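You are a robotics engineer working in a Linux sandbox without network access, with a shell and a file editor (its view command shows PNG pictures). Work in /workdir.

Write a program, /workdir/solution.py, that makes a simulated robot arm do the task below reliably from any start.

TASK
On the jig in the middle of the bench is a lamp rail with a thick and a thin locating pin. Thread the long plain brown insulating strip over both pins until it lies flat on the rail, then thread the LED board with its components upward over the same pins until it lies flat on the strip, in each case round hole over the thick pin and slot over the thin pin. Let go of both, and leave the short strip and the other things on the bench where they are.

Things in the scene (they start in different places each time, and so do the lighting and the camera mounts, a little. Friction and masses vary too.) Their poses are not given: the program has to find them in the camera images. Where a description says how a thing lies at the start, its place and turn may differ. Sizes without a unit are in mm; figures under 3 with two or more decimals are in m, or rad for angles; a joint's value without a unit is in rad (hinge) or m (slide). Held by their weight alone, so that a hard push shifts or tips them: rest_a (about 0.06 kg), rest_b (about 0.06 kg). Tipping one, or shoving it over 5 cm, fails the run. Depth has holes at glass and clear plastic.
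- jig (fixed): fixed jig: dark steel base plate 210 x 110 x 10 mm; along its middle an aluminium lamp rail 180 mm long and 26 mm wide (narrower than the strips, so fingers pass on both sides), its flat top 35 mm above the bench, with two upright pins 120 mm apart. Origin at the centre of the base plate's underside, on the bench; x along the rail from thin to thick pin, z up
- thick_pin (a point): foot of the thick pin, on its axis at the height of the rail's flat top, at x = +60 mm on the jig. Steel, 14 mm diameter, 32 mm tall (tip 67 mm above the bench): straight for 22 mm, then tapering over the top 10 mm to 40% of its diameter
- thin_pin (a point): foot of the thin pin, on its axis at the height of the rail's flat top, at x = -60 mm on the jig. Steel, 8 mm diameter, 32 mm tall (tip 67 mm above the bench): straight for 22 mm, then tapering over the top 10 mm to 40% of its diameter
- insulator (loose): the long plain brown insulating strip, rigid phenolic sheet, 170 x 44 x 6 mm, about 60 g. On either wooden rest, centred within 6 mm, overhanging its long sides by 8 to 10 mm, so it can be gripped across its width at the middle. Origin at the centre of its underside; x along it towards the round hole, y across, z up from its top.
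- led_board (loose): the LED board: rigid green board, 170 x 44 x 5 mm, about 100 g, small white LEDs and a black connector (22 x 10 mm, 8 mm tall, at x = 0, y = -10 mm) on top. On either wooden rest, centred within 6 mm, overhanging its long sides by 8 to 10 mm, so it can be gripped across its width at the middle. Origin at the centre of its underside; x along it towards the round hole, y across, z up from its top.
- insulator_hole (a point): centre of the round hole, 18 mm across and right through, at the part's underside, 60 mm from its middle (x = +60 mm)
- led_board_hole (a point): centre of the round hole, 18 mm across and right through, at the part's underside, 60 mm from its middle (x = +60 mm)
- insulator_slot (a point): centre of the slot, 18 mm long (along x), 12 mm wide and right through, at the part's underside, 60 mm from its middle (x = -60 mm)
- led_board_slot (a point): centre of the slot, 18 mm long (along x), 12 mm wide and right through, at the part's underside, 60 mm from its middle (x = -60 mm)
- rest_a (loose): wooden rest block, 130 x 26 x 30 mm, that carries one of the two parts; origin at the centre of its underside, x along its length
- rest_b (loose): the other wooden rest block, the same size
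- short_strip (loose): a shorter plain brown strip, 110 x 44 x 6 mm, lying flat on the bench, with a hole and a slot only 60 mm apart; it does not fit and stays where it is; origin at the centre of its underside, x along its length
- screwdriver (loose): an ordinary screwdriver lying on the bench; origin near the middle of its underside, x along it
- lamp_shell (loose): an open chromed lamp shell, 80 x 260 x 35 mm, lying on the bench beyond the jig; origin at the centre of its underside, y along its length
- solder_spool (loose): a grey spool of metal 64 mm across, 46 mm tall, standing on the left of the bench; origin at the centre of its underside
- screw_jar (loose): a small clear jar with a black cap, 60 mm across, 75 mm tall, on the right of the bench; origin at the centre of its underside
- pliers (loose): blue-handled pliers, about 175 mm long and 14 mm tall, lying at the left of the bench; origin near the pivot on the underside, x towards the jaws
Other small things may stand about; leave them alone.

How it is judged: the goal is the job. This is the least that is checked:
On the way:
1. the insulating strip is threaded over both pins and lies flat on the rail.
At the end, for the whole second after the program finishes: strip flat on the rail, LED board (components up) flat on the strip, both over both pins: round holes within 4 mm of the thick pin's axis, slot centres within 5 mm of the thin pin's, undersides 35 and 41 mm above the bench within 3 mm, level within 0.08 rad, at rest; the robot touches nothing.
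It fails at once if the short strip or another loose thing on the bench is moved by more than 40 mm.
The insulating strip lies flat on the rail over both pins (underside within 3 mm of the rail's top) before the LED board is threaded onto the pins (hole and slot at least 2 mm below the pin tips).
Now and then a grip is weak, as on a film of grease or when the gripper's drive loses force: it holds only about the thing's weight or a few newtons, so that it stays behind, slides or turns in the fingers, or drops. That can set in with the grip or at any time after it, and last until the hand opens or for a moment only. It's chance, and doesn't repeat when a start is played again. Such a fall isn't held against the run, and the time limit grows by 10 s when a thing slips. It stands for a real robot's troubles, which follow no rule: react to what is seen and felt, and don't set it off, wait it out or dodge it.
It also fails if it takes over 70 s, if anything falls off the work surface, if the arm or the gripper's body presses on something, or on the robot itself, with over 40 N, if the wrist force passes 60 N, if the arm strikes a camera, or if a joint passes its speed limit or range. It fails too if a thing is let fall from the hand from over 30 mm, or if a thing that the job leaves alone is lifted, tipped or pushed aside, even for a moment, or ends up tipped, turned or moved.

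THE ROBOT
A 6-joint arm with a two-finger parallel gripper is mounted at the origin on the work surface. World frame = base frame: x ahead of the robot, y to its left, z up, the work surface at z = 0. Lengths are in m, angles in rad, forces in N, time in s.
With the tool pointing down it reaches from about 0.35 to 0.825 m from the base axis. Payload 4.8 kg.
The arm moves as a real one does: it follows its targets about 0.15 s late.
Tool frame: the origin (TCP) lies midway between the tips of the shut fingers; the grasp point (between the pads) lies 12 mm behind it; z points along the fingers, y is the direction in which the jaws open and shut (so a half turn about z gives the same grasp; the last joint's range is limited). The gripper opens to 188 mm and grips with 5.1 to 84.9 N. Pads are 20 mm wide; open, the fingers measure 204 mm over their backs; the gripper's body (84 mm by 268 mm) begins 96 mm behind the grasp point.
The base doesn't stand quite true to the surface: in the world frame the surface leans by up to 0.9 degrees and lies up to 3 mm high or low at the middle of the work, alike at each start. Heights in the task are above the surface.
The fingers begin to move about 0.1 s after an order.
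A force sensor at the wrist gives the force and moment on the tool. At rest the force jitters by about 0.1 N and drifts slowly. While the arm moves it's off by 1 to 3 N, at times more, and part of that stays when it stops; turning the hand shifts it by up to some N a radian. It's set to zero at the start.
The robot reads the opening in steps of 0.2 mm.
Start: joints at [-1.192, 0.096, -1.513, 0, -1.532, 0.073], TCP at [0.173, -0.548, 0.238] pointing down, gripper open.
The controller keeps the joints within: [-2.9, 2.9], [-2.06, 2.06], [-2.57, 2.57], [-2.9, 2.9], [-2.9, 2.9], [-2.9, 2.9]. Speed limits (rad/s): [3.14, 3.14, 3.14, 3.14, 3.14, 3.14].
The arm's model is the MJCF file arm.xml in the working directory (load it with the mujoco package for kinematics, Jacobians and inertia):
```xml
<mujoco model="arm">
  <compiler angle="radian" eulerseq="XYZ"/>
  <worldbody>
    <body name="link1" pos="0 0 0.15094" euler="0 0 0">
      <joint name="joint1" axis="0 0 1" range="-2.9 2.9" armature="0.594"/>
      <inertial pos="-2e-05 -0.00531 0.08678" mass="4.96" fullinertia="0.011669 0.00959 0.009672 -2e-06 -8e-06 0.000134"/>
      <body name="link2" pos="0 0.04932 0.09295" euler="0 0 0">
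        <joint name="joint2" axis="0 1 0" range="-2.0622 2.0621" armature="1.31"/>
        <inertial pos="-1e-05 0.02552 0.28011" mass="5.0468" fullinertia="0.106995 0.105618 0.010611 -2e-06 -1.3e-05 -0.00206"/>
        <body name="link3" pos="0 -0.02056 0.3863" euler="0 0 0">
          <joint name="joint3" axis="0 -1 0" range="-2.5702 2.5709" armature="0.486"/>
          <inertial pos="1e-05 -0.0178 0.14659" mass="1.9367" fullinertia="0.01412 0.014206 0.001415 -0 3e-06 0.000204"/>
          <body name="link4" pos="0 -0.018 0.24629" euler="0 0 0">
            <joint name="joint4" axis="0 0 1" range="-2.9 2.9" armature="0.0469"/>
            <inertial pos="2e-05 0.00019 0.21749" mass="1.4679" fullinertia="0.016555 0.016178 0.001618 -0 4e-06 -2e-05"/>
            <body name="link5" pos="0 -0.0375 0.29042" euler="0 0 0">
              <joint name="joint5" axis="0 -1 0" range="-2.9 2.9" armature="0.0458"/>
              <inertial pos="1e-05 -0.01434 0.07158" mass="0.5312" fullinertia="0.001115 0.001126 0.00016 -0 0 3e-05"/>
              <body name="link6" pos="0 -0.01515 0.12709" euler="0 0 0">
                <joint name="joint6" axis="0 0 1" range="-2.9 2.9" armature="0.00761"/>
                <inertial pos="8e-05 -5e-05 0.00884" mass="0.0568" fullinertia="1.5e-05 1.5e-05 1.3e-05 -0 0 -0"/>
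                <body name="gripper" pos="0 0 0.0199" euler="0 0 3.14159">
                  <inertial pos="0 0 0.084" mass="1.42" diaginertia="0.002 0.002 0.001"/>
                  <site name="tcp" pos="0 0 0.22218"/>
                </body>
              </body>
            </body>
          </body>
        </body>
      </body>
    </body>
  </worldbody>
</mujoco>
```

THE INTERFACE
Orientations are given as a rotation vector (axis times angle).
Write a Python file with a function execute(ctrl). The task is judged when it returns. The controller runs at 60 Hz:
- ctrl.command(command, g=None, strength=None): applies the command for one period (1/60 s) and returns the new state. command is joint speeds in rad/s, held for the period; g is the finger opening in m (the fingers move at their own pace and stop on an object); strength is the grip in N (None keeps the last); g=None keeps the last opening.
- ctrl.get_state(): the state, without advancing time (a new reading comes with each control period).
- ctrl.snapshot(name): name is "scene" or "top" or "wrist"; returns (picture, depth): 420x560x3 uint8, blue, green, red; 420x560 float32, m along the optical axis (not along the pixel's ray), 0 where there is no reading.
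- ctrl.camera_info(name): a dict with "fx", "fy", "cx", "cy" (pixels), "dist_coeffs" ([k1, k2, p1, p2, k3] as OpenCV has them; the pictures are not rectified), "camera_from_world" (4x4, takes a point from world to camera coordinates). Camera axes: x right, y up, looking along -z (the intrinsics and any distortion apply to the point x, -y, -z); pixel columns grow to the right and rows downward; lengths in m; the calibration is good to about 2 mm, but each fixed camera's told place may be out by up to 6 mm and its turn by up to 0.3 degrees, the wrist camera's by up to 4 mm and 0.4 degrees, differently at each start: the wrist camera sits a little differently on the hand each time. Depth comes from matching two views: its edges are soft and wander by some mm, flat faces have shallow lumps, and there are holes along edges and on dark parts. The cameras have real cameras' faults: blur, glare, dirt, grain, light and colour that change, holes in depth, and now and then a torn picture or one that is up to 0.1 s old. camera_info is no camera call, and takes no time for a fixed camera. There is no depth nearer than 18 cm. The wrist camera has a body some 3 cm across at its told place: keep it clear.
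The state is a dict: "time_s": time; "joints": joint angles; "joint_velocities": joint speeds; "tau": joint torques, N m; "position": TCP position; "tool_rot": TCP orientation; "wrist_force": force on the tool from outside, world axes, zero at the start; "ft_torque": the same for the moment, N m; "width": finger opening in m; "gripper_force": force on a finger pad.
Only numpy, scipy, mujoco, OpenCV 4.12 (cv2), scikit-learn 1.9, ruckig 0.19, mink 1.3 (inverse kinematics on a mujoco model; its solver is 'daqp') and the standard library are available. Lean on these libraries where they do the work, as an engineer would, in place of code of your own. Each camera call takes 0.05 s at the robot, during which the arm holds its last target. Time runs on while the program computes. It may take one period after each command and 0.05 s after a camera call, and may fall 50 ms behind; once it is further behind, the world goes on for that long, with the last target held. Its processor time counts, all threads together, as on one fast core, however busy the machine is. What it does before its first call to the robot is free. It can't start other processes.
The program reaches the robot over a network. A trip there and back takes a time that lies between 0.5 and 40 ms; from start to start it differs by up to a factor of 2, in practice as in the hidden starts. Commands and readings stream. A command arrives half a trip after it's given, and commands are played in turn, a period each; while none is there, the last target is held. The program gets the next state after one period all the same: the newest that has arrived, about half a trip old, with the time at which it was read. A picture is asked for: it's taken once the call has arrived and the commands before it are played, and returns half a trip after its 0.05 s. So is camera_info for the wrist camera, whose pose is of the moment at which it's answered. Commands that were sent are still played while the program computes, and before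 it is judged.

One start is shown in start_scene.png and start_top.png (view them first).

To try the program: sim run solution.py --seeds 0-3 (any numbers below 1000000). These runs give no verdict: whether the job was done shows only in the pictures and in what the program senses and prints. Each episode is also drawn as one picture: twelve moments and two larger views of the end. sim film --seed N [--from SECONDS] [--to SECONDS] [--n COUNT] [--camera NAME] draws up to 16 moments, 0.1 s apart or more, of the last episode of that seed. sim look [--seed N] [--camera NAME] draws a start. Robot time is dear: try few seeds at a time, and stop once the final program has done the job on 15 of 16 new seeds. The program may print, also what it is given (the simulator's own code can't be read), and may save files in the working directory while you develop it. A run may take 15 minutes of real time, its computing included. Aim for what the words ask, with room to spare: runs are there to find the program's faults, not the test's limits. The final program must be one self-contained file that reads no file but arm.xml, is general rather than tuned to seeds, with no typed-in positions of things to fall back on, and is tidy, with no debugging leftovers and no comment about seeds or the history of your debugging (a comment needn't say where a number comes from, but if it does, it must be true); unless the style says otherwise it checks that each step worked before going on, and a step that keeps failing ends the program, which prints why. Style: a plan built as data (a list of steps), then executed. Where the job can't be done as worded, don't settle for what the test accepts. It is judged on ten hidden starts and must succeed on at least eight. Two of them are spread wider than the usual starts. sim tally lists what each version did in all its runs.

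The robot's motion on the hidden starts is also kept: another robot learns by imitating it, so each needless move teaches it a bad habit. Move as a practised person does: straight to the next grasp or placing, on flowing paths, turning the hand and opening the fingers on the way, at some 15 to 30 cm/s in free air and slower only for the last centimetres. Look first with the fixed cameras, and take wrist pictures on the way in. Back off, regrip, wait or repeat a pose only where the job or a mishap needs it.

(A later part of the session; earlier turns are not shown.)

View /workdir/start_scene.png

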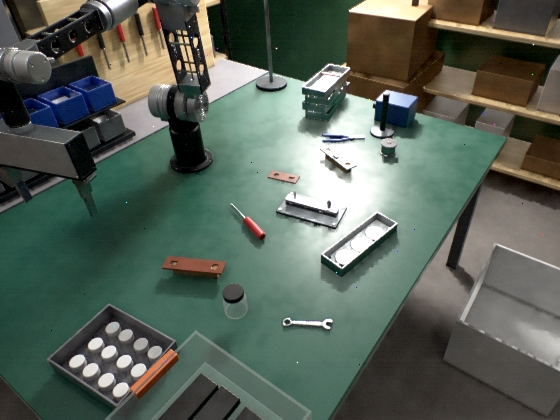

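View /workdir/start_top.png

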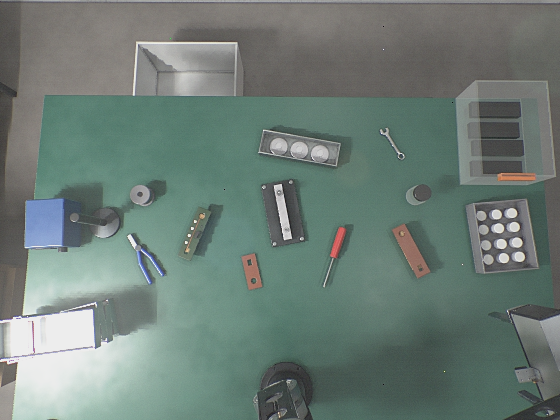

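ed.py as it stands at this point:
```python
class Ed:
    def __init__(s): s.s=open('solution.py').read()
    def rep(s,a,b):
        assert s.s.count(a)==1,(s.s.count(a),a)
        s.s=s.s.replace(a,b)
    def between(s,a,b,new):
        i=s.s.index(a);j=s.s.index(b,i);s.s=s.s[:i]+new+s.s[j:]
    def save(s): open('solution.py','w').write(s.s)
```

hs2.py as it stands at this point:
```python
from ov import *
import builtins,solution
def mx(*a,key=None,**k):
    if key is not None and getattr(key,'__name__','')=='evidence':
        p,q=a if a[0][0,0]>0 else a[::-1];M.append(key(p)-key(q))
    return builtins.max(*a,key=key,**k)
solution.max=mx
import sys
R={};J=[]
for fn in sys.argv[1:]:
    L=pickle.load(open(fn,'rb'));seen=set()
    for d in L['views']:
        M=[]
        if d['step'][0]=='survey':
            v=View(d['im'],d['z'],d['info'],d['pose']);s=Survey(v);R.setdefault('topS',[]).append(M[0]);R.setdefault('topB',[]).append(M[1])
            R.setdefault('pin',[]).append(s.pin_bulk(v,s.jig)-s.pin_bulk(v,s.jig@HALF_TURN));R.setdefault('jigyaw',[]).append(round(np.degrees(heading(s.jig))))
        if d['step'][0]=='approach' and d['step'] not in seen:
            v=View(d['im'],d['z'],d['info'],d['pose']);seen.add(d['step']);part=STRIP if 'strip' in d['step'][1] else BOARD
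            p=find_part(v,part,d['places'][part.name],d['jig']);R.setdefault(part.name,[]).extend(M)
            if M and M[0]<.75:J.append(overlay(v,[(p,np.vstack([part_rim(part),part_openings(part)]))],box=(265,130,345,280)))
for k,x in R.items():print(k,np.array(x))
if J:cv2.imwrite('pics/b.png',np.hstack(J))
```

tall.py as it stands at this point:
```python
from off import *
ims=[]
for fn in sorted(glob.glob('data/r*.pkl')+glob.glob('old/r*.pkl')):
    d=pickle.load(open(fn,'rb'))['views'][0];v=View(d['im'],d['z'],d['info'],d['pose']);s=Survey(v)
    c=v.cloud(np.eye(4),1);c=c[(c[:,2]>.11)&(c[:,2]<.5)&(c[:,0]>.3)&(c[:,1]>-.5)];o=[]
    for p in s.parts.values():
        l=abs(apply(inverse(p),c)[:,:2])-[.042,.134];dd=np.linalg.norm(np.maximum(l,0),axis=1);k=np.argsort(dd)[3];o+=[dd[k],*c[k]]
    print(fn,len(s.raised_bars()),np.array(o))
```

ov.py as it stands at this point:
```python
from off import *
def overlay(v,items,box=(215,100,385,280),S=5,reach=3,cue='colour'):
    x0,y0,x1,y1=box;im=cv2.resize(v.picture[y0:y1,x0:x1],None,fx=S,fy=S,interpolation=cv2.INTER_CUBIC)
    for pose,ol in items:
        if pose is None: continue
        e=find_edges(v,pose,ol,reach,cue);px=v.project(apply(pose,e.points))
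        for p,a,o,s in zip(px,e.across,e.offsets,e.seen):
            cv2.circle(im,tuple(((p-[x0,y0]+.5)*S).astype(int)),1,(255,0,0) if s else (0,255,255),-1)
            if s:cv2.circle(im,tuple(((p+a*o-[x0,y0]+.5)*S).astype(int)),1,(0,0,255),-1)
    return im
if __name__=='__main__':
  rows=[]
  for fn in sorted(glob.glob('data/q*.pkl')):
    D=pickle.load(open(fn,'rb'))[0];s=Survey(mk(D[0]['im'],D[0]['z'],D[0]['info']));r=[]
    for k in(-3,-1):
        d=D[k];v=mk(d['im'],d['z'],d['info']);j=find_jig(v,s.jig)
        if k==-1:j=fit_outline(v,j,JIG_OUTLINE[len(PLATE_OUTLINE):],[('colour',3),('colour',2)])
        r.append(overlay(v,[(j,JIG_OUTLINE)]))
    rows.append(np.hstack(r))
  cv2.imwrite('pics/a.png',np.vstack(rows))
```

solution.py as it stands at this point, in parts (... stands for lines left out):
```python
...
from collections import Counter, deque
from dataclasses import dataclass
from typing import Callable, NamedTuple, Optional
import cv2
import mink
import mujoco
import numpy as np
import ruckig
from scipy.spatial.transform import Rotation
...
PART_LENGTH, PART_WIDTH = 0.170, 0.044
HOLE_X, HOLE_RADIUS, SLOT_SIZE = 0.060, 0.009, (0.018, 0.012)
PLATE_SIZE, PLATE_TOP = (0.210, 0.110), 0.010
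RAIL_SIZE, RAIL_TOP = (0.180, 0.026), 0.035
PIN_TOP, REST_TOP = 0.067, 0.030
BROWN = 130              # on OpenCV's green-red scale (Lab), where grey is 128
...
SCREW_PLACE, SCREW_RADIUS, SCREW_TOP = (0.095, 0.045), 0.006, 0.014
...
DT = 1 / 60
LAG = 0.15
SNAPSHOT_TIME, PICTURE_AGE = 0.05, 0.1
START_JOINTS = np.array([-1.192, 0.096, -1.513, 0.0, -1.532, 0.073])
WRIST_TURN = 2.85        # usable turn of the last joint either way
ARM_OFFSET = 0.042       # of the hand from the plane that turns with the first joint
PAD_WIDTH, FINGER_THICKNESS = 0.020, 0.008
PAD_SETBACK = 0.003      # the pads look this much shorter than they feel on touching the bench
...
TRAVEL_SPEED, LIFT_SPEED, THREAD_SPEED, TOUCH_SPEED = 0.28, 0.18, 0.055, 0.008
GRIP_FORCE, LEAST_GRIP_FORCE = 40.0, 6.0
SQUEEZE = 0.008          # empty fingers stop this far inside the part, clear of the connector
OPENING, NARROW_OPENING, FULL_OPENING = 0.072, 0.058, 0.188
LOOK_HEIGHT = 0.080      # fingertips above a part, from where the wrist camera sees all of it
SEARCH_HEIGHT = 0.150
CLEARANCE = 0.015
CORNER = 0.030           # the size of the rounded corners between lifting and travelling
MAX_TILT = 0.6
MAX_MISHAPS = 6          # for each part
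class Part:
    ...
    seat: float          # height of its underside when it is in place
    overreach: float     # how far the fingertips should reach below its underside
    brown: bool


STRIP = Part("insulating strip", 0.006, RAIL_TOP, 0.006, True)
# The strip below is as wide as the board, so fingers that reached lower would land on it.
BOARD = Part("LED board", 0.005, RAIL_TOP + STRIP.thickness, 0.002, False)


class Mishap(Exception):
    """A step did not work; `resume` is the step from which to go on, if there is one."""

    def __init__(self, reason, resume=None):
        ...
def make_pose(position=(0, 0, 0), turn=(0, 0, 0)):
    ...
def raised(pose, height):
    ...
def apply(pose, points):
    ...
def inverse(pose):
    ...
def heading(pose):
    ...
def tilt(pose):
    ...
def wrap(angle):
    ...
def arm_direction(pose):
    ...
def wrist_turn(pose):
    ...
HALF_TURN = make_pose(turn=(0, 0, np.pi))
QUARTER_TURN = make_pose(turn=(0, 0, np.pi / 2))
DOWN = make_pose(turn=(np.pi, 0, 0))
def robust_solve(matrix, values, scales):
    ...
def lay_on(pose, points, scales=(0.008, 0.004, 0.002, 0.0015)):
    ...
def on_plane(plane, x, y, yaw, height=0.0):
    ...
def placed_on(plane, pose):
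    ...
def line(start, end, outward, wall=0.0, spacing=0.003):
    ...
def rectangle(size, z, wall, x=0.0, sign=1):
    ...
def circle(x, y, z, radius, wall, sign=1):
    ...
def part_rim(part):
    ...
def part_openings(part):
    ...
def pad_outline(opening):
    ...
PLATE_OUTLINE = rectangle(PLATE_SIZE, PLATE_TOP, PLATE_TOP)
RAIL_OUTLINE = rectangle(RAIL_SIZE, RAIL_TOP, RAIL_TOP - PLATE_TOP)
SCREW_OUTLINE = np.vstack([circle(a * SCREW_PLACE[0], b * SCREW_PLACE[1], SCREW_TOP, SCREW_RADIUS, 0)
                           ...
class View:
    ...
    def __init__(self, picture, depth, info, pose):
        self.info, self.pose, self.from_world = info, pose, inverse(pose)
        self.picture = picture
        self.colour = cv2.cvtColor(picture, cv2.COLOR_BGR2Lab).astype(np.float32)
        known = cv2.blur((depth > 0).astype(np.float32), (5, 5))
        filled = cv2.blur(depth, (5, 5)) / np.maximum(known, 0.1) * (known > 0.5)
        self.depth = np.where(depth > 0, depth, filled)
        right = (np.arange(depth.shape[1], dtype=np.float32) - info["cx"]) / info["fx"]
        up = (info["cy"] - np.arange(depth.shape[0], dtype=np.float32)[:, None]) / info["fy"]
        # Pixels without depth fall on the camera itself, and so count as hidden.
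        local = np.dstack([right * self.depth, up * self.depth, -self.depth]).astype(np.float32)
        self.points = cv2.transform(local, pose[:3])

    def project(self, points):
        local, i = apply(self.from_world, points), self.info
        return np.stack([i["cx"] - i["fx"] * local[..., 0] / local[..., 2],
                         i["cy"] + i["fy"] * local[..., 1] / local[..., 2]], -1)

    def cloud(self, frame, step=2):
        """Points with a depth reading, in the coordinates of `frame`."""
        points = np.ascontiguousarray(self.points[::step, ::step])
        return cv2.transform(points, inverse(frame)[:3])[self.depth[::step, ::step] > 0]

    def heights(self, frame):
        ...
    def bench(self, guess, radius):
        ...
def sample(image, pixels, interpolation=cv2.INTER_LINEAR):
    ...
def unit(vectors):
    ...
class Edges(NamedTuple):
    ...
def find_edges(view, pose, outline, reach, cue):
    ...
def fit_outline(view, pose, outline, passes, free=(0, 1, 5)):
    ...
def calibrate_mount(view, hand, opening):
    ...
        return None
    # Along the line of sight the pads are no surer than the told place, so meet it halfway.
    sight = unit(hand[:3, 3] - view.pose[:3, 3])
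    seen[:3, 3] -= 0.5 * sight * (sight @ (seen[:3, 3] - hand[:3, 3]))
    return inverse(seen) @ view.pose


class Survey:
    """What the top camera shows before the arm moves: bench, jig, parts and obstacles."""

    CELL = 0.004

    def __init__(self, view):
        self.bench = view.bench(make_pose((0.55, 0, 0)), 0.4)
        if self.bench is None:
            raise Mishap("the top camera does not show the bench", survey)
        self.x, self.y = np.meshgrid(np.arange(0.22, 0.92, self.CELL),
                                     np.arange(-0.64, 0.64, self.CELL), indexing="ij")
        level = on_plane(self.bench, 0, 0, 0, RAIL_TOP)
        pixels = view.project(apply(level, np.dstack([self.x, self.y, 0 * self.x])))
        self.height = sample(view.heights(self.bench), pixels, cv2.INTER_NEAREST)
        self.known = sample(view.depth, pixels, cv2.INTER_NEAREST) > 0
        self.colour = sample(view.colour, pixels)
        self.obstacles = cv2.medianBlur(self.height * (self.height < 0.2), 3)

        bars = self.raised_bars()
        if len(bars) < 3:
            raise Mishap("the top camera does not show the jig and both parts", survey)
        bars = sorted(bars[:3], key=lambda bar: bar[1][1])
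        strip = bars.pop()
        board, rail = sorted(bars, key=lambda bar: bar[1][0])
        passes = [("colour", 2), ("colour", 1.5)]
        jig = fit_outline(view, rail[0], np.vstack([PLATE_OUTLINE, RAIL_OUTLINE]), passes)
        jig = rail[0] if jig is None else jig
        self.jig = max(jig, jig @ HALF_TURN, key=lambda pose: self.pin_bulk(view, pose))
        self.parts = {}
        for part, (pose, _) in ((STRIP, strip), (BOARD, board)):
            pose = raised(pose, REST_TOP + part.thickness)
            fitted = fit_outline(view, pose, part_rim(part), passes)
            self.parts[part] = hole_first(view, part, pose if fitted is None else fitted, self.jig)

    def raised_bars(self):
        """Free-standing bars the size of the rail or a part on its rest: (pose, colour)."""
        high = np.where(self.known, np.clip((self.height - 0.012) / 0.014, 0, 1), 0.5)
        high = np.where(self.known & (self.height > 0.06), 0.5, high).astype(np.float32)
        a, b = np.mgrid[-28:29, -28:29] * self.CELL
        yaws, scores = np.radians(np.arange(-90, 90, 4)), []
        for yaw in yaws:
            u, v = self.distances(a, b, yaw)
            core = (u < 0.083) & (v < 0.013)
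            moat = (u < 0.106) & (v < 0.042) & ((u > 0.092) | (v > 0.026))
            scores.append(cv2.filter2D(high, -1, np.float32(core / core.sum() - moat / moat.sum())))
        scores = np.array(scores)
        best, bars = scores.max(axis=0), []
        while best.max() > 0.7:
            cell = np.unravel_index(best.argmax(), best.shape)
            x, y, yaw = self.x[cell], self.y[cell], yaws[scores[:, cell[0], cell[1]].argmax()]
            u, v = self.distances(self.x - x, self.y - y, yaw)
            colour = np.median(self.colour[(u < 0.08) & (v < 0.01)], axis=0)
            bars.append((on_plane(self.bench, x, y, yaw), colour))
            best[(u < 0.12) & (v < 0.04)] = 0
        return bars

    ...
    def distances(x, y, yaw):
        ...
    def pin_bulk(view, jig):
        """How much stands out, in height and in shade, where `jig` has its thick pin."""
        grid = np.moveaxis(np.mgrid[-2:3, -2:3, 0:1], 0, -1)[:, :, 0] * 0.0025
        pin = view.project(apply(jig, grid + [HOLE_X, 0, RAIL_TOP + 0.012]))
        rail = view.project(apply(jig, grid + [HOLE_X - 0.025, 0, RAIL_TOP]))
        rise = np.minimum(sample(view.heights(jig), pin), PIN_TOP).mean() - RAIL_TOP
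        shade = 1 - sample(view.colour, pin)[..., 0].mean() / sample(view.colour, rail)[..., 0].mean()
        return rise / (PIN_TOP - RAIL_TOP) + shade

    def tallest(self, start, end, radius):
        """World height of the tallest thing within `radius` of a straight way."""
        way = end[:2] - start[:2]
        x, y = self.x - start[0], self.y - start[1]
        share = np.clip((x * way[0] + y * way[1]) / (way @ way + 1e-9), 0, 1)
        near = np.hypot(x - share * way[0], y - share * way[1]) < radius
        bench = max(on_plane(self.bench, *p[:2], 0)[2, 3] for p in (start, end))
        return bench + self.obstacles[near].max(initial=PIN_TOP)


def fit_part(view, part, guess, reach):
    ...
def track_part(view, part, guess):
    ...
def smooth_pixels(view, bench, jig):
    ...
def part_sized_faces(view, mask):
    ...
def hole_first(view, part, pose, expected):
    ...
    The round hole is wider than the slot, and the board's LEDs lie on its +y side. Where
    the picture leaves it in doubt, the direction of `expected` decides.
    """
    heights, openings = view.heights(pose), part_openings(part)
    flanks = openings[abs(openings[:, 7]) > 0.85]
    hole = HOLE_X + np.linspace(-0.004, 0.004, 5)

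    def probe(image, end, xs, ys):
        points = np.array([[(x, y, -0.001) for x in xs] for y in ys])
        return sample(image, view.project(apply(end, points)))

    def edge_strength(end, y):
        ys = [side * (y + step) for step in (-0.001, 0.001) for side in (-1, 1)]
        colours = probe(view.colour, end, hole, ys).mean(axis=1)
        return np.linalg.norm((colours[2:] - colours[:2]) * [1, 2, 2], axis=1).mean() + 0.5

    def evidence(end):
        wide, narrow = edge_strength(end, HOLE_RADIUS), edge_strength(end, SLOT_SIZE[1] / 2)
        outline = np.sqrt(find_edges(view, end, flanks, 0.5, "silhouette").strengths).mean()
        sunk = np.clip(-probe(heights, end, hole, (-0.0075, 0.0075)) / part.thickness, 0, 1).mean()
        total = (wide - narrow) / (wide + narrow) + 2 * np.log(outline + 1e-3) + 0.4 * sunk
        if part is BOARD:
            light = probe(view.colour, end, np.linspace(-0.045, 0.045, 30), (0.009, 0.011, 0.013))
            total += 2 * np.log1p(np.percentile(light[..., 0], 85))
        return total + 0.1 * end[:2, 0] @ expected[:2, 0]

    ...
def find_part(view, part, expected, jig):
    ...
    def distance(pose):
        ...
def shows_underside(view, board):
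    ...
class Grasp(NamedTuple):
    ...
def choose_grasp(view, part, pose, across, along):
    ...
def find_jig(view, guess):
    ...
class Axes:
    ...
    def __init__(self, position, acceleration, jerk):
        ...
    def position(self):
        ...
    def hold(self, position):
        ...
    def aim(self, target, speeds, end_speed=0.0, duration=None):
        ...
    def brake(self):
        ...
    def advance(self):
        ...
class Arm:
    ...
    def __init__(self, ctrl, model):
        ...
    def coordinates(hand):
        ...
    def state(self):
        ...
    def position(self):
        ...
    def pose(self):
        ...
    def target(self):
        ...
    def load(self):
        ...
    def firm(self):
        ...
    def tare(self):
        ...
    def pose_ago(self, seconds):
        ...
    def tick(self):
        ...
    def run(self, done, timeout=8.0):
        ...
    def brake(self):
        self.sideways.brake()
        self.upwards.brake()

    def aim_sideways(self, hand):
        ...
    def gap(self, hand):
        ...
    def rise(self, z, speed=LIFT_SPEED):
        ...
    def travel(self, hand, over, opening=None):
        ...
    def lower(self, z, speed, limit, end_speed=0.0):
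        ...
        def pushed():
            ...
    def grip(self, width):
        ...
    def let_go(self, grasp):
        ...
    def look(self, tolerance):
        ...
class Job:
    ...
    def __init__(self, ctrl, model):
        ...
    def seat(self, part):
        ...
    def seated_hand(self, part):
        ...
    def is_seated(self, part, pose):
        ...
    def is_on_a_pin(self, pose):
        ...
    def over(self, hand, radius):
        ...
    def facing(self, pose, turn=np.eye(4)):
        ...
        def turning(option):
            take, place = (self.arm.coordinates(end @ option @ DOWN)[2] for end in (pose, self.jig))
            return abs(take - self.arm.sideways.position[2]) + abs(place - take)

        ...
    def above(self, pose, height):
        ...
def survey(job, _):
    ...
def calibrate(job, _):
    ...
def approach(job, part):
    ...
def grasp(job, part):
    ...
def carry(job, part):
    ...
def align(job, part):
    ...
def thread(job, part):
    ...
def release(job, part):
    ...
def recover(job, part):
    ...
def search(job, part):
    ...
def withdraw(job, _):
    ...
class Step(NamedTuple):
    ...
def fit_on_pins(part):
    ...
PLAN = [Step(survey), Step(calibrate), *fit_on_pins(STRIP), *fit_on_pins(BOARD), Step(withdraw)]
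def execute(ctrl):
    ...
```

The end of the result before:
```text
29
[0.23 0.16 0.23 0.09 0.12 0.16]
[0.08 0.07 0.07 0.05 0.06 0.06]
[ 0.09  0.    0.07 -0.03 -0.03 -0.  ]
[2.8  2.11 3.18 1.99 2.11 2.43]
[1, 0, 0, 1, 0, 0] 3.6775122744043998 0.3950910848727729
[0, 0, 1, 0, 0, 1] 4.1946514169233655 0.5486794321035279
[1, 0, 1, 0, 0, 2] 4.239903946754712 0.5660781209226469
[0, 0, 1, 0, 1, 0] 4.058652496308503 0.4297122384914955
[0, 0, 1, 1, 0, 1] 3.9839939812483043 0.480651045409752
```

```bash
cd /workdir; python - <<'E'
from ed import Ed
e=Ed()
e.between('        grid = np.moveaxis','    def tallest','''        heights, across = view.heights(jig), np.linspace(-0.005, 0.005, 5)
        pin = view.probe(heights, jig, HOLE_X + across, across, PIN_TOP - 0.012)
        beside = view.probe(heights, jig, HOLE_X + np.array([-0.025, -0.021, 0.021, 0.024]),
                            across, RAIL_TOP)
        rise = np.minimum(pin, PIN_TOP).mean() - np.median(beside)
        light = view.colour[..., 0]
        ring = circle(HOLE_X, 0, RAIL_TOP + 0.015, 0.0055, 0)[None, :, :3]
        rail = np.median(view.probe(light, jig, np.linspace(-0.04, 0.04, 20), across, RAIL_TOP))
        shade = abs(sample(light, view.project(apply(jig, ring))) / rail - 1).mean()
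        return rise / (PIN_TOP - RAIL_TOP) + shade

''')
e.rep('''    def cloud(self, frame''','''    def probe(self, image, frame, xs, ys, z):
        """Values of `image` on a grid of points in `frame`, a row for each of `ys`."""
        return sample(image, self.project(apply(frame, np.array([[(x, y, z) for x in xs] for y in ys]))))

    def cloud(self, frame''')
e.rep('''        return sample(image, self.project(apply(frame, np.array([[(x, y, z) for x in xs] for y in ys]))))
''','''        grid = np.array([[(x, y, z) for x in xs] for y in ys])
        return sample(image, self.project(apply(frame, grid)))
''')
e.between("    def probe(image, end","    def edge_strength","")
e.rep("probe(view.colour, end, hole, ys).mean","view.probe(view.colour, end, hole, ys, -0.001).mean")
e.rep("        sunk = np.clip(-probe(heights, end, hole, (-0.0075, 0.0075)) / part.thickness, 0, 1).mean()\n","""        rim = view.probe(heights, end, hole, (-0.0075, 0.0075), -0.001)
        sunk = np.clip(-rim / part.thickness, 0, 1).mean()
""")
e.rep("light = probe(view.colour, end, np.linspace(-0.045, 0.045, 30), (0.009, 0.011, 0.013))","""light = view.probe(view.colour, end, np.linspace(-0.045, 0.045, 30),
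                               (0.009, 0.011, 0.013), 0.0)""")
e.between("        bars = sorted(bars[:3]","        passes = [(\"colour\", 2), (\"colour\", 1.5)]",'''        # The rail is bright and stands on a plate; of the other two the strip is the redder.
        *others, rail = sorted(bars[:3], key=lambda bar: bar.floor / PLATE_TOP + bar.colour[0] / 128)
        board, strip = sorted(others, key=lambda bar: bar.colour[1])
''')
e.rep("fit_outline(view, rail[0],","fit_outline(view, rail.pose,")
e.rep("jig = rail[0] if","jig = rail.pose if")
e.rep('''        for part, (pose, _) in ((STRIP, strip), (BOARD, board)):
            pose = raised(pose, REST''','''        for part, bar in ((STRIP, strip), (BOARD, board)):
            pose = raised(bar.pose, REST''')
e.rep('''class Survey:''','''class Bar(NamedTuple):
    pose: np.ndarray
    colour: np.ndarray
    floor: float             # height of what lies along its sides


class Survey:''')
e.rep("on its rest: (pose, colour).","on its rest, the clearest first.")
e.rep('''            colour = np.median(self.colour[(u < 0.08) & (v < 0.01)], axis=0)
            bars.append((on_plane(self.bench, x, y, yaw), colour))
''','''            core, sides = (u < 0.08) & (v < 0.01), (u < 0.09) & (v > 0.028) & (v < 0.05)
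            if abs(np.median(self.height[core]) - RAIL_TOP) < 0.01:
                floor = np.clip(np.median(self.height[sides]), 0, PLATE_TOP)
                bars.append(Bar(on_plane(self.bench, x, y, yaw),
                                np.median(self.colour[core], axis=0), floor))
''')
e.rep('''        self.sideways.brake()
        self.upwards.brake()
''','''        """Come to a stop; a descent is cut short at once, since something may lie below."""
        self.sideways.brake()
        if self.upwards.position[0] < self.position[2] - 0.002:
            self.upwards.hold([self.position[2]])
        else:
            self.upwards.brake()
''')
e.rep('''            return abs(take - self.arm.sideways.position[2]) + abs(place - take)
''','''            twist = abs(wrist_turn(self.jig @ option))       # to be undone afterwards
            return abs(take - self.arm.sideways.position[2]) + abs(place - take) + twist
''')
e.rep("0.002, False","0.0015, False")
e.rep("        self.picture = picture\n","")
e.save()
E
sed -i 's/cv2.resize(v.picture\[/cv2.resize(cv2.cvtColor(v.colour.astype(np.uint8),cv2.COLOR_Lab2BGR)[/' ov.py
python hs2.py data/r*.pkl old/r14*.pkl old/r19*.pkl; python tall.py | cut -c1-20 | tr '\n' ' '; awk 'length>100' solution.py; cat solution.py | sed -n '1,90p'; sed -n '/^class Axes/,$p' solution.py
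```

```text
topS [0.15 0.87 0.33 0.73 0.43 0.55 0.85 1.18 0.1  0.89 0.75 0.77 0.5  0.64 0.48 0.39]
topB [1.74 1.66 2.41 2.44 1.76 1.96 2.68 2.19 1.95 2.43 2.12 1.72 2.38 1.51 1.7  1.95]
pin [0.39 0.5  0.52 0.53 0.34 0.22 0.36 0.36 0.28 0.3  0.44 0.47 0.28 0.22 0.45 0.32]
jigyaw [-29   2  31 -27   0  -9  14 -12 -33 -28  -9 -19  20  19 -24 -33]
insulating strip [1.03 1.36 0.79 0.91 1.4  1.8  0.71 1.6  1.57 1.48 1.64 1.68 1.52 1.51 1.58 0.75]
LED board [2.01 2.68 3.29 2.51 1.91 4.2  2.87 2.4  2.2  2.68 2.4  3.12 2.85 2.69 2.83]
data/r2084.pkl 4 [ 0 data/r2085.pkl 4 [0. data/r2086.pkl 4 [0. data/r2087.pkl 4 [0. data/r4082.pkl 4 [0. data/r4138.pkl 4 [0. data/r4312.pkl 4 [0. data/r4804.pkl 4 [ 0 old/r14188.pkl 4 [ 0 old/r14189.pkl 4 [ 0 old/r14191.pkl 4 [0. old/r14193.pkl 4 [ 0 old/r19235.pkl 4 [0. old/r19237.pkl 4 [ 0 old/r19239.pkl 4 [0. old/r19241.pkl 3 [0. old/r25614.pkl 4 [ 0 old/r25615.pkl 4 [0. old/r25616.pkl 4 [0. old/r25619.pkl 4 [ 0 old/r32527.pkl 3 [0. old/r32528.pkl 4 [ 0 SCREW_OUTLINE = np.vstack([circle(a * SCREW_PLACE[0], b * SCREW_PLACE[1], SCREW_TOP, SCREW_RADIUS, 0)
    return Edges(points, across, offsets, strength.max(axis=1), seen & (peak > least) & is_peak.any(axis=1))
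        jacobian = np.stack([np.sum((view.project(apply(pose @ nudge, points)) - pixels) * across, 1)
        *others, rail = sorted(bars[:3], key=lambda bar: bar.floor / PLATE_TOP + bar.colour[0] / 128)
    return (slope < 0.8 * view.depth / view.info["fx"]) & (height > 0.003) & (height < 0.11) & ~plate
            self.upwards.aim([max(over, end)], [LIFT_SPEED], duration=self.gap(hand)[0] / TRAVEL_SPEED)
"""Thread the insulating strip and then the LED board over the two pins of the jig.

The top camera finds the jig and both parts. The wrist camera, calibrated on the finger
pads, measures each part on the way in, and then sees the held part and the jig in one
picture, so that its own errors cancel. The job is the list PLAN at the end of the file.

Poses are 4x4 matrices, lengths are in m. A part's frame lies at the centre of its top face.
"""
from collections import Counter, deque
from dataclasses import dataclass
from typing import Callable, NamedTuple, Optional

import cv2
import mink
import mujoco
import numpy as np
import ruckig
from scipy.spatial.transform import Rotation

cv2.setNumThreads(1)

# The things
PART_LENGTH, PART_WIDTH = 0.170, 0.044
HOLE_X, HOLE_RADIUS, SLOT_SIZE = 0.060, 0.009, (0.018, 0.012)
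PLATE_SIZE, PLATE_TOP = (0.210, 0.110), 0.010
RAIL_SIZE, RAIL_TOP = (0.180, 0.026), 0.035
PIN_TOP, REST_TOP = 0.067, 0.030
BROWN = 130              # on OpenCV's green-red scale (Lab), where grey is 128
# The four bright screw heads on the base plate, as measured in wrist pictures
SCREW_PLACE, SCREW_RADIUS, SCREW_TOP = (0.095, 0.045), 0.006, 0.014

# The robot
DT = 1 / 60
LAG = 0.15
SNAPSHOT_TIME, PICTURE_AGE = 0.05, 0.1
START_JOINTS = np.array([-1.192, 0.096, -1.513, 0.0, -1.532, 0.073])
WRIST_TURN = 2.85        # usable turn of the last joint either way
ARM_OFFSET = 0.042       # of the hand from the plane that turns with the first joint
PAD_WIDTH, FINGER_THICKNESS = 0.020, 0.008
PAD_SETBACK = 0.003      # the pads look this much shorter than they feel on touching the bench

# The way of working
TRAVEL_SPEED, LIFT_SPEED, THREAD_SPEED, TOUCH_SPEED = 0.28, 0.18, 0.055, 0.008
GRIP_FORCE, LEAST_GRIP_FORCE = 40.0, 6.0
SQUEEZE = 0.008          # empty fingers stop this far inside the part, clear of the connector
OPENING, NARROW_OPENING, FULL_OPENING = 0.072, 0.058, 0.188
LOOK_HEIGHT = 0.080      # fingertips above a part, from where the wrist camera sees all of it
SEARCH_HEIGHT = 0.150
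CLEARANCE = 0.015
CORNER = 0.030           # the size of the rounded corners between lifting and travelling
MAX_TILT = 0.6
MAX_MISHAPS = 6          # for each part


@dataclass(frozen=True)
class Part:
    name: str
    thickness: float
    seat: float          # height of its underside when it is in place
    overreach: float     # how far the fingertips should reach below its underside
    brown: bool


STRIP = Part("insulating strip", 0.006, RAIL_TOP, 0.006, True)
# The strip below is as wide as the board, so fingers that reached lower would land on it.
BOARD = Part("LED board", 0.005, RAIL_TOP + STRIP.thickness, 0.0015, False)


class Mishap(Exception):
    """A step did not work; `resume` is the step from which to go on, if there is one."""

    def __init__(self, reason, resume=None):
        super().__init__(reason)
        self.resume = resume


# ---------------------------------------------------------------- geometry

def make_pose(position=(0, 0, 0), turn=(0, 0, 0)):
    pose = np.eye(4)
    pose[:3, :3] = Rotation.from_rotvec(turn).as_matrix()
    pose[:3, 3] = position
    return pose


def raised(pose, height):
    return pose @ make_pose((0, 0, height))


def apply(pose, points):
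class Axes:
    """Jerk-limited motion of some coordinates towards a target that may change on the way."""

    def __init__(self, position, acceleration, jerk):
        count = len(position)
        self.generator = ruckig.Ruckig(count, DT)
        self.input, self.output = ruckig.InputParameter(count), ruckig.OutputParameter(count)
        self.input.synchronization = ruckig.Synchronization.Phase
        self.input.max_acceleration, self.input.max_jerk = acceleration, jerk
        self.hold(position)

    @property
    def position(self):
        return np.array(self.input.current_position)

    def hold(self, position):
        self.input.current_position = list(position)
        self.input.current_velocity = self.input.current_acceleration = [0.0] * len(position)
        self.arrived = True

    def aim(self, target, speeds, end_speed=0.0, duration=None):
        self.input.target_position, self.input.max_velocity = list(target), list(speeds)
        self.input.target_velocity = [end_speed] * len(target)
        self.input.minimum_duration = duration
        self.arrived = False

    def brake(self):
        speeds = np.array(self.input.current_velocity)
        stop = self.position + speeds * np.maximum(abs(speeds) / self.input.max_acceleration, 0.15)
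        self.aim(stop, abs(speeds) + 0.05)

    def advance(self):
        if not self.arrived:
            result = self.generator.update(self.input, self.output)
            self.output.pass_to_input(self.input)
            self.arrived = result != ruckig.Result.Working


class Arm:
    """Moves the hand. Height has a motion of its own, so lifts and descents blend into travel."""

    def __init__(self, ctrl, model):
        self.ctrl, self.history = ctrl, deque([ctrl.get_state()], maxlen=20)
        # The joints sag at first; the controller's own targets are the nominal start.
        joints = self.state["joints"]
        self.config = mink.Configuration(
            model, START_JOINTS if abs(joints - START_JOINTS).max() < 0.02 else joints)
        self.task = mink.FrameTask("tcp", "site", position_cost=1.0, orientation_cost=0.5)
        self.limits = [mink.ConfigurationLimit(model),
                       mink.VelocityLimit(model, {f"joint{k}": 2.4 for k in range(1, 7)})]
        start = self.config.get_transform_frame_to_world("tcp", "site").as_matrix()
        self.sideways = Axes(self.coordinates(start), [0.55, 0.55, 3, 2, 2], [2.5, 2.5, 15, 10, 10])
        self.upwards = Axes([start[2, 3]], [0.9], [7.0])
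        self.opening = None
        self.next_opening = None         # (opening, height above which it is safe to take it)
        self.holding = 0.0               # width of the part in the hand
        self.force, self.bias = np.zeros(3), np.zeros(3)
        self.lens = ctrl.camera_info("wrist")
        self.mount = inverse(self.lens["camera_from_world"] @ self.pose)

    @staticmethod
    def coordinates(hand):
        """x, y, heading (within the wrist's range) and the two tilts of a hand pose."""
        _, pitch, roll = Rotation.from_matrix((hand @ DOWN)[:3, :3]).as_euler("ZYX")
        yaw = arm_direction(hand) + np.clip(wrist_turn(hand), -WRIST_TURN, WRIST_TURN)
        return np.array([*hand[:2, 3], yaw, *np.clip([pitch, roll], -MAX_TILT, MAX_TILT)])

    @property
    def state(self):
        return self.history[-1]

    @property
    def position(self):
        return self.state["position"]

    @property
    def pose(self):
        return make_pose(self.position, self.state["tool_rot"])

    @property
    def target(self):
        x, y, *angles = self.sideways.position
        turn = Rotation.from_euler("ZYX", angles).as_rotvec()
        return make_pose((x, y, self.upwards.position[0]), turn) @ DOWN

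    @property
    def load(self):
        """Force on the hand since the last `tare`."""
        return self.force - self.bias

    @property
    def firm(self):
        return self.state["gripper_force"] > LEAST_GRIP_FORCE

    def tare(self):
        self.bias = self.force.copy()

    def pose_ago(self, seconds):
        time = self.state["time_s"] - seconds
        state = min(self.history, key=lambda state: abs(state["time_s"] - time))
        return make_pose(state["position"], state["tool_rot"])

    def tick(self):
        self.sideways.advance()
        self.upwards.advance()
        if self.next_opening and self.position[2] > self.next_opening[1]:
            self.opening, self.next_opening = self.next_opening[0], None
        self.task.set_target(mink.SE3.from_matrix(self.target))
        speeds = mink.solve_ik(self.config, [self.task], DT, "daqp", 1e-8, limits=self.limits)
        self.config.integrate_inplace(speeds, DT)
        self.history.append(self.ctrl.command(speeds, self.opening, GRIP_FORCE))
        self.force += 0.4 * (self.state["wrist_force"] - self.force)
        if self.state["width"] < self.holding - SQUEEZE / 2:
            self.holding = 0.0
            raise Mishap("the part slipped out of the fingers", recover)

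    def run(self, done, timeout=8.0):
        """Keep moving until `done()` or until the time is up."""
        for _ in range(round(timeout / DT)):
            if done():
                return
            self.tick()

    def brake(self):
        """Come to a stop; a descent is cut short at once, since something may lie below."""
        self.sideways.brake()
        if self.upwards.position[0] < self.position[2] - 0.002:
            self.upwards.hold([self.position[2]])
        else:
            self.upwards.brake()

    def aim_sideways(self, hand):
        goal = self.coordinates(hand)
        way = abs(goal - self.sideways.position)[:2] + 1e-4
        self.sideways.aim(goal, [*TRAVEL_SPEED * np.maximum(unit(way), 0.4), 1.4, 0.7, 0.7])

    def gap(self, hand):
        """How far the commanded hand is from a pose: sideways, and in angle."""
        gap = self.coordinates(hand) - self.sideways.position
        return np.linalg.norm(gap[:2]), abs(gap[2:]).max()

    def rise(self, z, speed=LIFT_SPEED):
        self.upwards.aim([z], [speed])
        self.run(lambda: self.upwards.arrived)

    def travel(self, hand, over, opening=None):
        """Go to a pose in one arc, rising to `over` before moving far or setting the fingers."""
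        end = hand[2, 3]
        if opening is not None:
            self.next_opening = opening, over - CLEARANCE
        if self.upwards.position[0] < max(over, end):
            self.upwards.aim([max(over, end)], [LIFT_SPEED])
            self.run(lambda: self.upwards.position[0] > over - CORNER)
        else:
            self.upwards.aim([max(over, end)], [LIFT_SPEED], duration=self.gap(hand)[0] / TRAVEL_SPEED)
        self.aim_sideways(hand)
        if end < over:
            self.run(lambda: self.gap(hand)[0] < CORNER)
            self.upwards.aim([end], [LIFT_SPEED])
        self.run(lambda: self.sideways.arrived and self.upwards.arrived)

    def lower(self, z, speed, limit, end_speed=0.0):
        """Lower the hand to `z`; stop and return True if it is pushed up with over `limit` N."""
        def pushed():
            return self.load[2] > limit or np.hypot(*self.load[:2]) > 15.0

        if end_speed and self.upwards.position[0] < z + 0.001:
            return False
        self.upwards.aim([z], [speed], -end_speed)
        self.run(lambda: self.upwards.arrived or pushed())
        if not end_speed:
            self.run(lambda: self.position[2] < z + 0.001 or pushed(), 2 * LAG)
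        if pushed():
            self.upwards.hold([self.position[2]])
        return pushed()

    def grip(self, width):
        """Close on a part; True if the fingers stopped firmly at its width."""
        self.opening = width - SQUEEZE
        self.run(lambda: self.state["gripper_force"] > 0.7 * GRIP_FORCE, 0.6)
        if self.firm and abs(self.state["width"] - width) < 0.003:
            self.holding = width
        return self.holding > 0

    def let_go(self, grasp):
        self.opening, self.holding = grasp.opening, 0.0
        self.run(lambda: self.state["width"] > grasp.width + 0.005, 1.0)

    def look(self, tolerance):
        """A wrist view, and the hand's pose when it was taken.

        A picture can be old, so the hand must first be slow enough for that to matter by
        less than `tolerance`.
        """
        self.run(lambda: np.linalg.norm(self.pose_ago(PICTURE_AGE)[:3, 3] - self.position)
                 < tolerance, 0.6)
        picture, depth = self.ctrl.snapshot("wrist")
        self.history.append(self.ctrl.get_state())
        hand = self.pose_ago(SNAPSHOT_TIME)
        return View(picture, depth, self.lens, hand @ self.mount), hand


# ---------------------------------------------------------------- the steps
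# A step raises Mishap if it did not work, and may return the step with which to go on.

class Job:
    """What is known so far, shared by the steps."""

    def __init__(self, ctrl, model):
        self.ctrl, self.arm = ctrl, Arm(ctrl, model)
        self.map = None          # the Survey
        self.jig = None
        self.map_checked = False
        self.places = {}         # where each part is thought to lie
        self.grasp = None        # the Grasp in use
        self.in_hand = None      # pose of the held part in the hand's frame

    def seat(self, part):
        return raised(self.jig, part.seat + part.thickness)

    def seated_hand(self, part):
        return self.seat(part) @ inverse(self.in_hand)

    def is_seated(self, part, pose):
        error = inverse(self.seat(part)) @ pose
        holes = np.array([[HOLE_X, 0, 0], [-HOLE_X, 0, 0]])
        miss = abs(apply(error, holes) - holes)
        return (miss < (0.004, 0.004, 0.0025)).all() and tilt(error) < 0.06

    def is_on_a_pin(self, pose):
        holes, pins = (apply(frame, np.array([[HOLE_X, 0, 0], [-HOLE_X, 0, 0]]))[:, :2]
                       for frame in (pose, self.jig))
        return np.linalg.norm(holes[:, None] - pins, axis=-1).min() < 0.02

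    def over(self, hand, radius):
        """Lowest safe height on the way to `hand`, for something that reaches out by `radius`."""
        return self.map.tallest(self.arm.position, hand[:3, 3], radius) + CLEARANCE

    def facing(self, pose, turn=np.eye(4)):
        """`pose @ turn` or its half turn, whichever needs less turning to take and to place.

        None if the wrist can manage neither.
        """
        def turning(option):
            take, place = (self.arm.coordinates(end @ option @ DOWN)[2] for end in (pose, self.jig))
            twist = abs(wrist_turn(self.jig @ option))       # to be undone afterwards
            return abs(take - self.arm.sideways.position[2]) + abs(place - take) + twist

        options = [option for option in (turn, turn @ HALF_TURN)
                   if all(abs(wrist_turn(end @ option)) < WRIST_TURN for end in (pose, self.jig))]
        return pose @ min(options, key=turning) if options else None

    def above(self, pose, height):
        """A level hand pose above a part, turned ready for taking it."""
        frame = self.facing(pose)
        frame = self.facing(pose, QUARTER_TURN) if frame is None else frame
        return on_plane(self.map.bench, *pose[:2, 3], heading(frame), height) @ DOWN


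def survey(job, _):
    """Find the jig and the parts from above."""
    info = job.ctrl.camera_info("top")
    job.map = Survey(View(*job.ctrl.snapshot("top"), info, inverse(info["camera_from_world"])))
    job.jig, job.places = job.map.jig, dict(job.map.parts)


def calibrate(job, _):
    """Find how the wrist camera sits on the hand."""
    for _ in range(2):
        mount = calibrate_mount(*job.arm.look(0.002), job.arm.state["width"])
        if mount is not None:
            job.arm.mount = mount
            return
    print("finger pads not found in the wrist picture; using the camera's told place")


def approach(job, part):
    """Go above the part, measure it and choose the grasp."""
    arm, place = job.arm, job.places[part]
    above = job.above(place, (inverse(job.map.bench) @ place)[2, 3] + LOOK_HEIGHT)
    arm.travel(above, job.over(above, 0.06), OPENING)
    for _ in range(2):
        view, _ = arm.look(0.004)
        pose = find_part(view, part, place, job.jig)
        if pose is not None:
            break
    else:
        raise Mishap(f"the wrist camera does not show the {part.name}", search)
    if part is BOARD and shows_underside(view, pose):
        raise Mishap("the LED board lies upside down, and this program cannot turn it over")
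    if not job.map_checked:
        # The top camera is out by nearly the same amount at the jig as at this part.
        job.jig, job.map_checked = make_pose(pose[:3, 3] - place[:3, 3]) @ job.jig, True
    job.places[part] = pose
    job.grasp = choose_grasp(view, part, pose, job.facing(pose), job.facing(pose, QUARTER_TURN))


def grasp(job, part):
    """Come down around the part and close on it."""
    arm, (hand, width, opening, on_floor) = job.arm, job.grasp
    z = hand[2, 3]
    arm.opening, arm.next_opening = opening, None
    arm.aim_sideways(hand)
    arm.run(lambda: np.less(arm.gap(hand), (0.015, 0.1)).all())
    arm.tare()
    touched = arm.lower(z + 0.012, LIFT_SPEED, 8.0, THREAD_SPEED)
    if on_floor:
        touched = (touched or arm.lower(z + 0.002, THREAD_SPEED, 5.0, TOUCH_SPEED)
                   or arm.lower(z - 0.004, TOUCH_SPEED, 2.5))
    else:
        touched = touched or arm.lower(z, THREAD_SPEED, 6.0)
    if touched and arm.position[2] > z + 0.003:
        raise Mishap(f"the fingers met something above the {part.name}", approach)
    if not arm.grip(width):
        arm.let_go(job.grasp)
        raise Mishap(f"the fingers did not close firmly on the {part.name}", approach)
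    job.in_hand = inverse(arm.pose) @ job.places[part]
    job.in_hand[1, 3] = 0.0      # the fingers centre it


def carry(job, part):
    """Lift the part and bring it above the pins."""
    arm = job.arm
    hover = raised(job.jig, PIN_TOP + CLEARANCE + part.thickness) @ inverse(job.in_hand)
    over = job.over(hover, PART_LENGTH / 2 + 0.015)
    hover[2, 3] = max(hover[2, 3], min(over, hover[2, 3] + 0.015))
    if job.is_on_a_pin(job.places[part]):
        arm.rise(hover[2, 3], THREAD_SPEED)
    else:
        arm.upwards.aim([max(over, hover[2, 3])], [LIFT_SPEED])
        arm.run(lambda: arm.upwards.position[0] > over - CORNER or not arm.firm)
        if not arm.firm:
            raise Mishap(f"the grip on the {part.name} went weak", recover)
    arm.travel(hover, over)


def align(job, part):
    """Measure the held part and the jig in the same picture, and bring the holes over the pins."""
    arm = job.arm
    for _ in range(4):
        view, hand = arm.look(0.002)
        held, jig = track_part(view, part, hand @ job.in_hand), find_jig(view, job.jig)
        if held is None or jig is None:
            arm.tick()
            continue
        job.in_hand, job.jig = inverse(hand) @ held, jig
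        arm.aim_sideways(job.seated_hand(part))
        distance, angle = arm.gap(job.seated_hand(part))
        if distance < 0.008 and angle < 0.05:
            return
        arm.run(lambda: arm.sideways.arrived)
    raise Mishap(f"the {part.name} could not be lined up with the jig", recover)


def thread(job, part):
    """Lower the part over the pins until it is felt to rest on its seat."""
    arm, hand = job.arm, job.seated_hand(part)
    rest, tips = hand[2, 3], hand[2, 3] + PIN_TOP - part.seat
    if part is BOARD:        # the fingertips may be the first to meet the strip
        rest = max(rest, on_plane(job.jig, *hand[:2, 3], 0, part.seat)[2, 3])
    arm.tare()
    arm.upwards.aim([tips + 0.001], [THREAD_SPEED])
    arm.run(lambda: arm.upwards.position[0] < tips + 0.005
            and np.linalg.norm(arm.position[:2] - hand[:2, 3]) < 0.002, 1.5)
    touched = (arm.lower(rest + 0.002, THREAD_SPEED, 5.0, TOUCH_SPEED)
               or arm.lower(rest - 0.003, TOUCH_SPEED, 2.5))
    if touched and arm.position[2] > rest + 0.004:
        arm.rise(tips + CLEARANCE, THREAD_SPEED)
        raise Mishap(f"the {part.name} caught on a pin", align)


def release(job, part):
    """Open the fingers and see that the part lies flat on both pins."""
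    job.arm.let_go(job.grasp)
    for _ in range(3):
        pose = track_part(job.arm.look(0.002)[0], part, job.seat(part))
        if pose is not None and job.is_seated(part, pose):
            print(f"the {part.name} is in place")
            return
    job.places[part] = job.seat(part)
    raise Mishap(f"the {part.name} does not lie flat on both pins", search)


def recover(job, part):
    """Put back a part that is still held, or work out where a lost one has fallen."""
    arm, lost = job.arm, job.arm.pose @ job.in_hand
    arm.brake()
    if arm.holding:
        home = job.places[part] @ inverse(job.in_hand)
        arm.run(lambda: arm.upwards.arrived)
        if arm.gap(home)[0] > 0.01:
            over = job.over(home, PART_LENGTH / 2)
            arm.travel(make_pose((0, 0, over - home[2, 3])) @ home, over)
            arm.tare()
        arm.aim_sideways(home)
        if not arm.lower(home[2, 3] + 0.008, LIFT_SPEED, 6.0, THREAD_SPEED):
            arm.lower(home[2, 3], THREAD_SPEED, 4.0)
        arm.let_go(job.grasp)
        return approach
    arm.let_go(job.grasp)
    if np.linalg.norm(lost[:2, 3] - job.seat(part)[:2, 3]) < 0.004:
        return release           # it has fallen down the pins
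    if np.linalg.norm(lost[:2, 3] - job.places[part][:2, 3]) < 0.015:
        return approach          # it has stayed behind
    job.places[part] = lost
    return search


def search(job, part):
    """Look for the part from higher up: where it should be, then around there."""
    arm, expected = job.arm, job.places[part]
    for x, y in ((0.0, 0.0), (-0.1, 0.08), (-0.1, -0.08)):
        above = job.above(expected, SEARCH_HEIGHT) @ make_pose((x, y, 0))
        arm.travel(above, job.over(above, 0.1), FULL_OPENING)
        pose = find_part(arm.look(0.004)[0], part, expected, job.jig)
        if pose is not None:
            job.places[part] = pose
            return release if job.is_seated(part, pose) else approach
    raise Mishap(f"the {part.name} cannot be found", search)


def withdraw(job, _):
    """Lift the open hand clear of the pins."""
    job.arm.rise(max(job.jig[2, 3] + PIN_TOP + 2 * CLEARANCE, job.arm.upwards.position[0]))


# ---------------------------------------------------------------- the plan

class Step(NamedTuple):
    action: Callable
    part: Optional[Part] = None
    only_after_mishap: bool = False


def fit_on_pins(part):
    return [Step(recover, part, only_after_mishap=True),
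            Step(search, part, only_after_mishap=True),
            Step(approach, part),
            Step(grasp, part),
            Step(carry, part),
            Step(align, part),
            Step(thread, part),
            Step(release, part)]


PLAN = [Step(survey), Step(calibrate), *fit_on_pins(STRIP), *fit_on_pins(BOARD), Step(withdraw)]


def execute(ctrl):
    model = mujoco.MjModel.from_xml_path("arm.xml")
    cv2.cvtColor(np.zeros((1, 1, 3), np.uint8), cv2.COLOR_BGR2Lab)   # builds its tables up front
    job = Job(ctrl, model)
    index, mishaps = 0, Counter()
    while index < len(PLAN):
        action, part, _ = PLAN[index]
        try:
            resume = action(job, part)
        except Mishap as mishap:
            print(f"{job.arm.state['time_s']:.1f} s, {action.__name__}: {mishap}")
            resume = mishap.resume
            mishaps[part] += 1
            if resume is None or mishaps[part] > MAX_MISHAPS:
                print(f"giving up: {mishap}")
                return
        if resume is not None:
            index = [step[:2] for step in PLAN].index((resume, part))
            continue
        index += 1
        while index < len(PLAN) and PLAN[index].only_after_mishap:
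            index += 1
    print("done")
```

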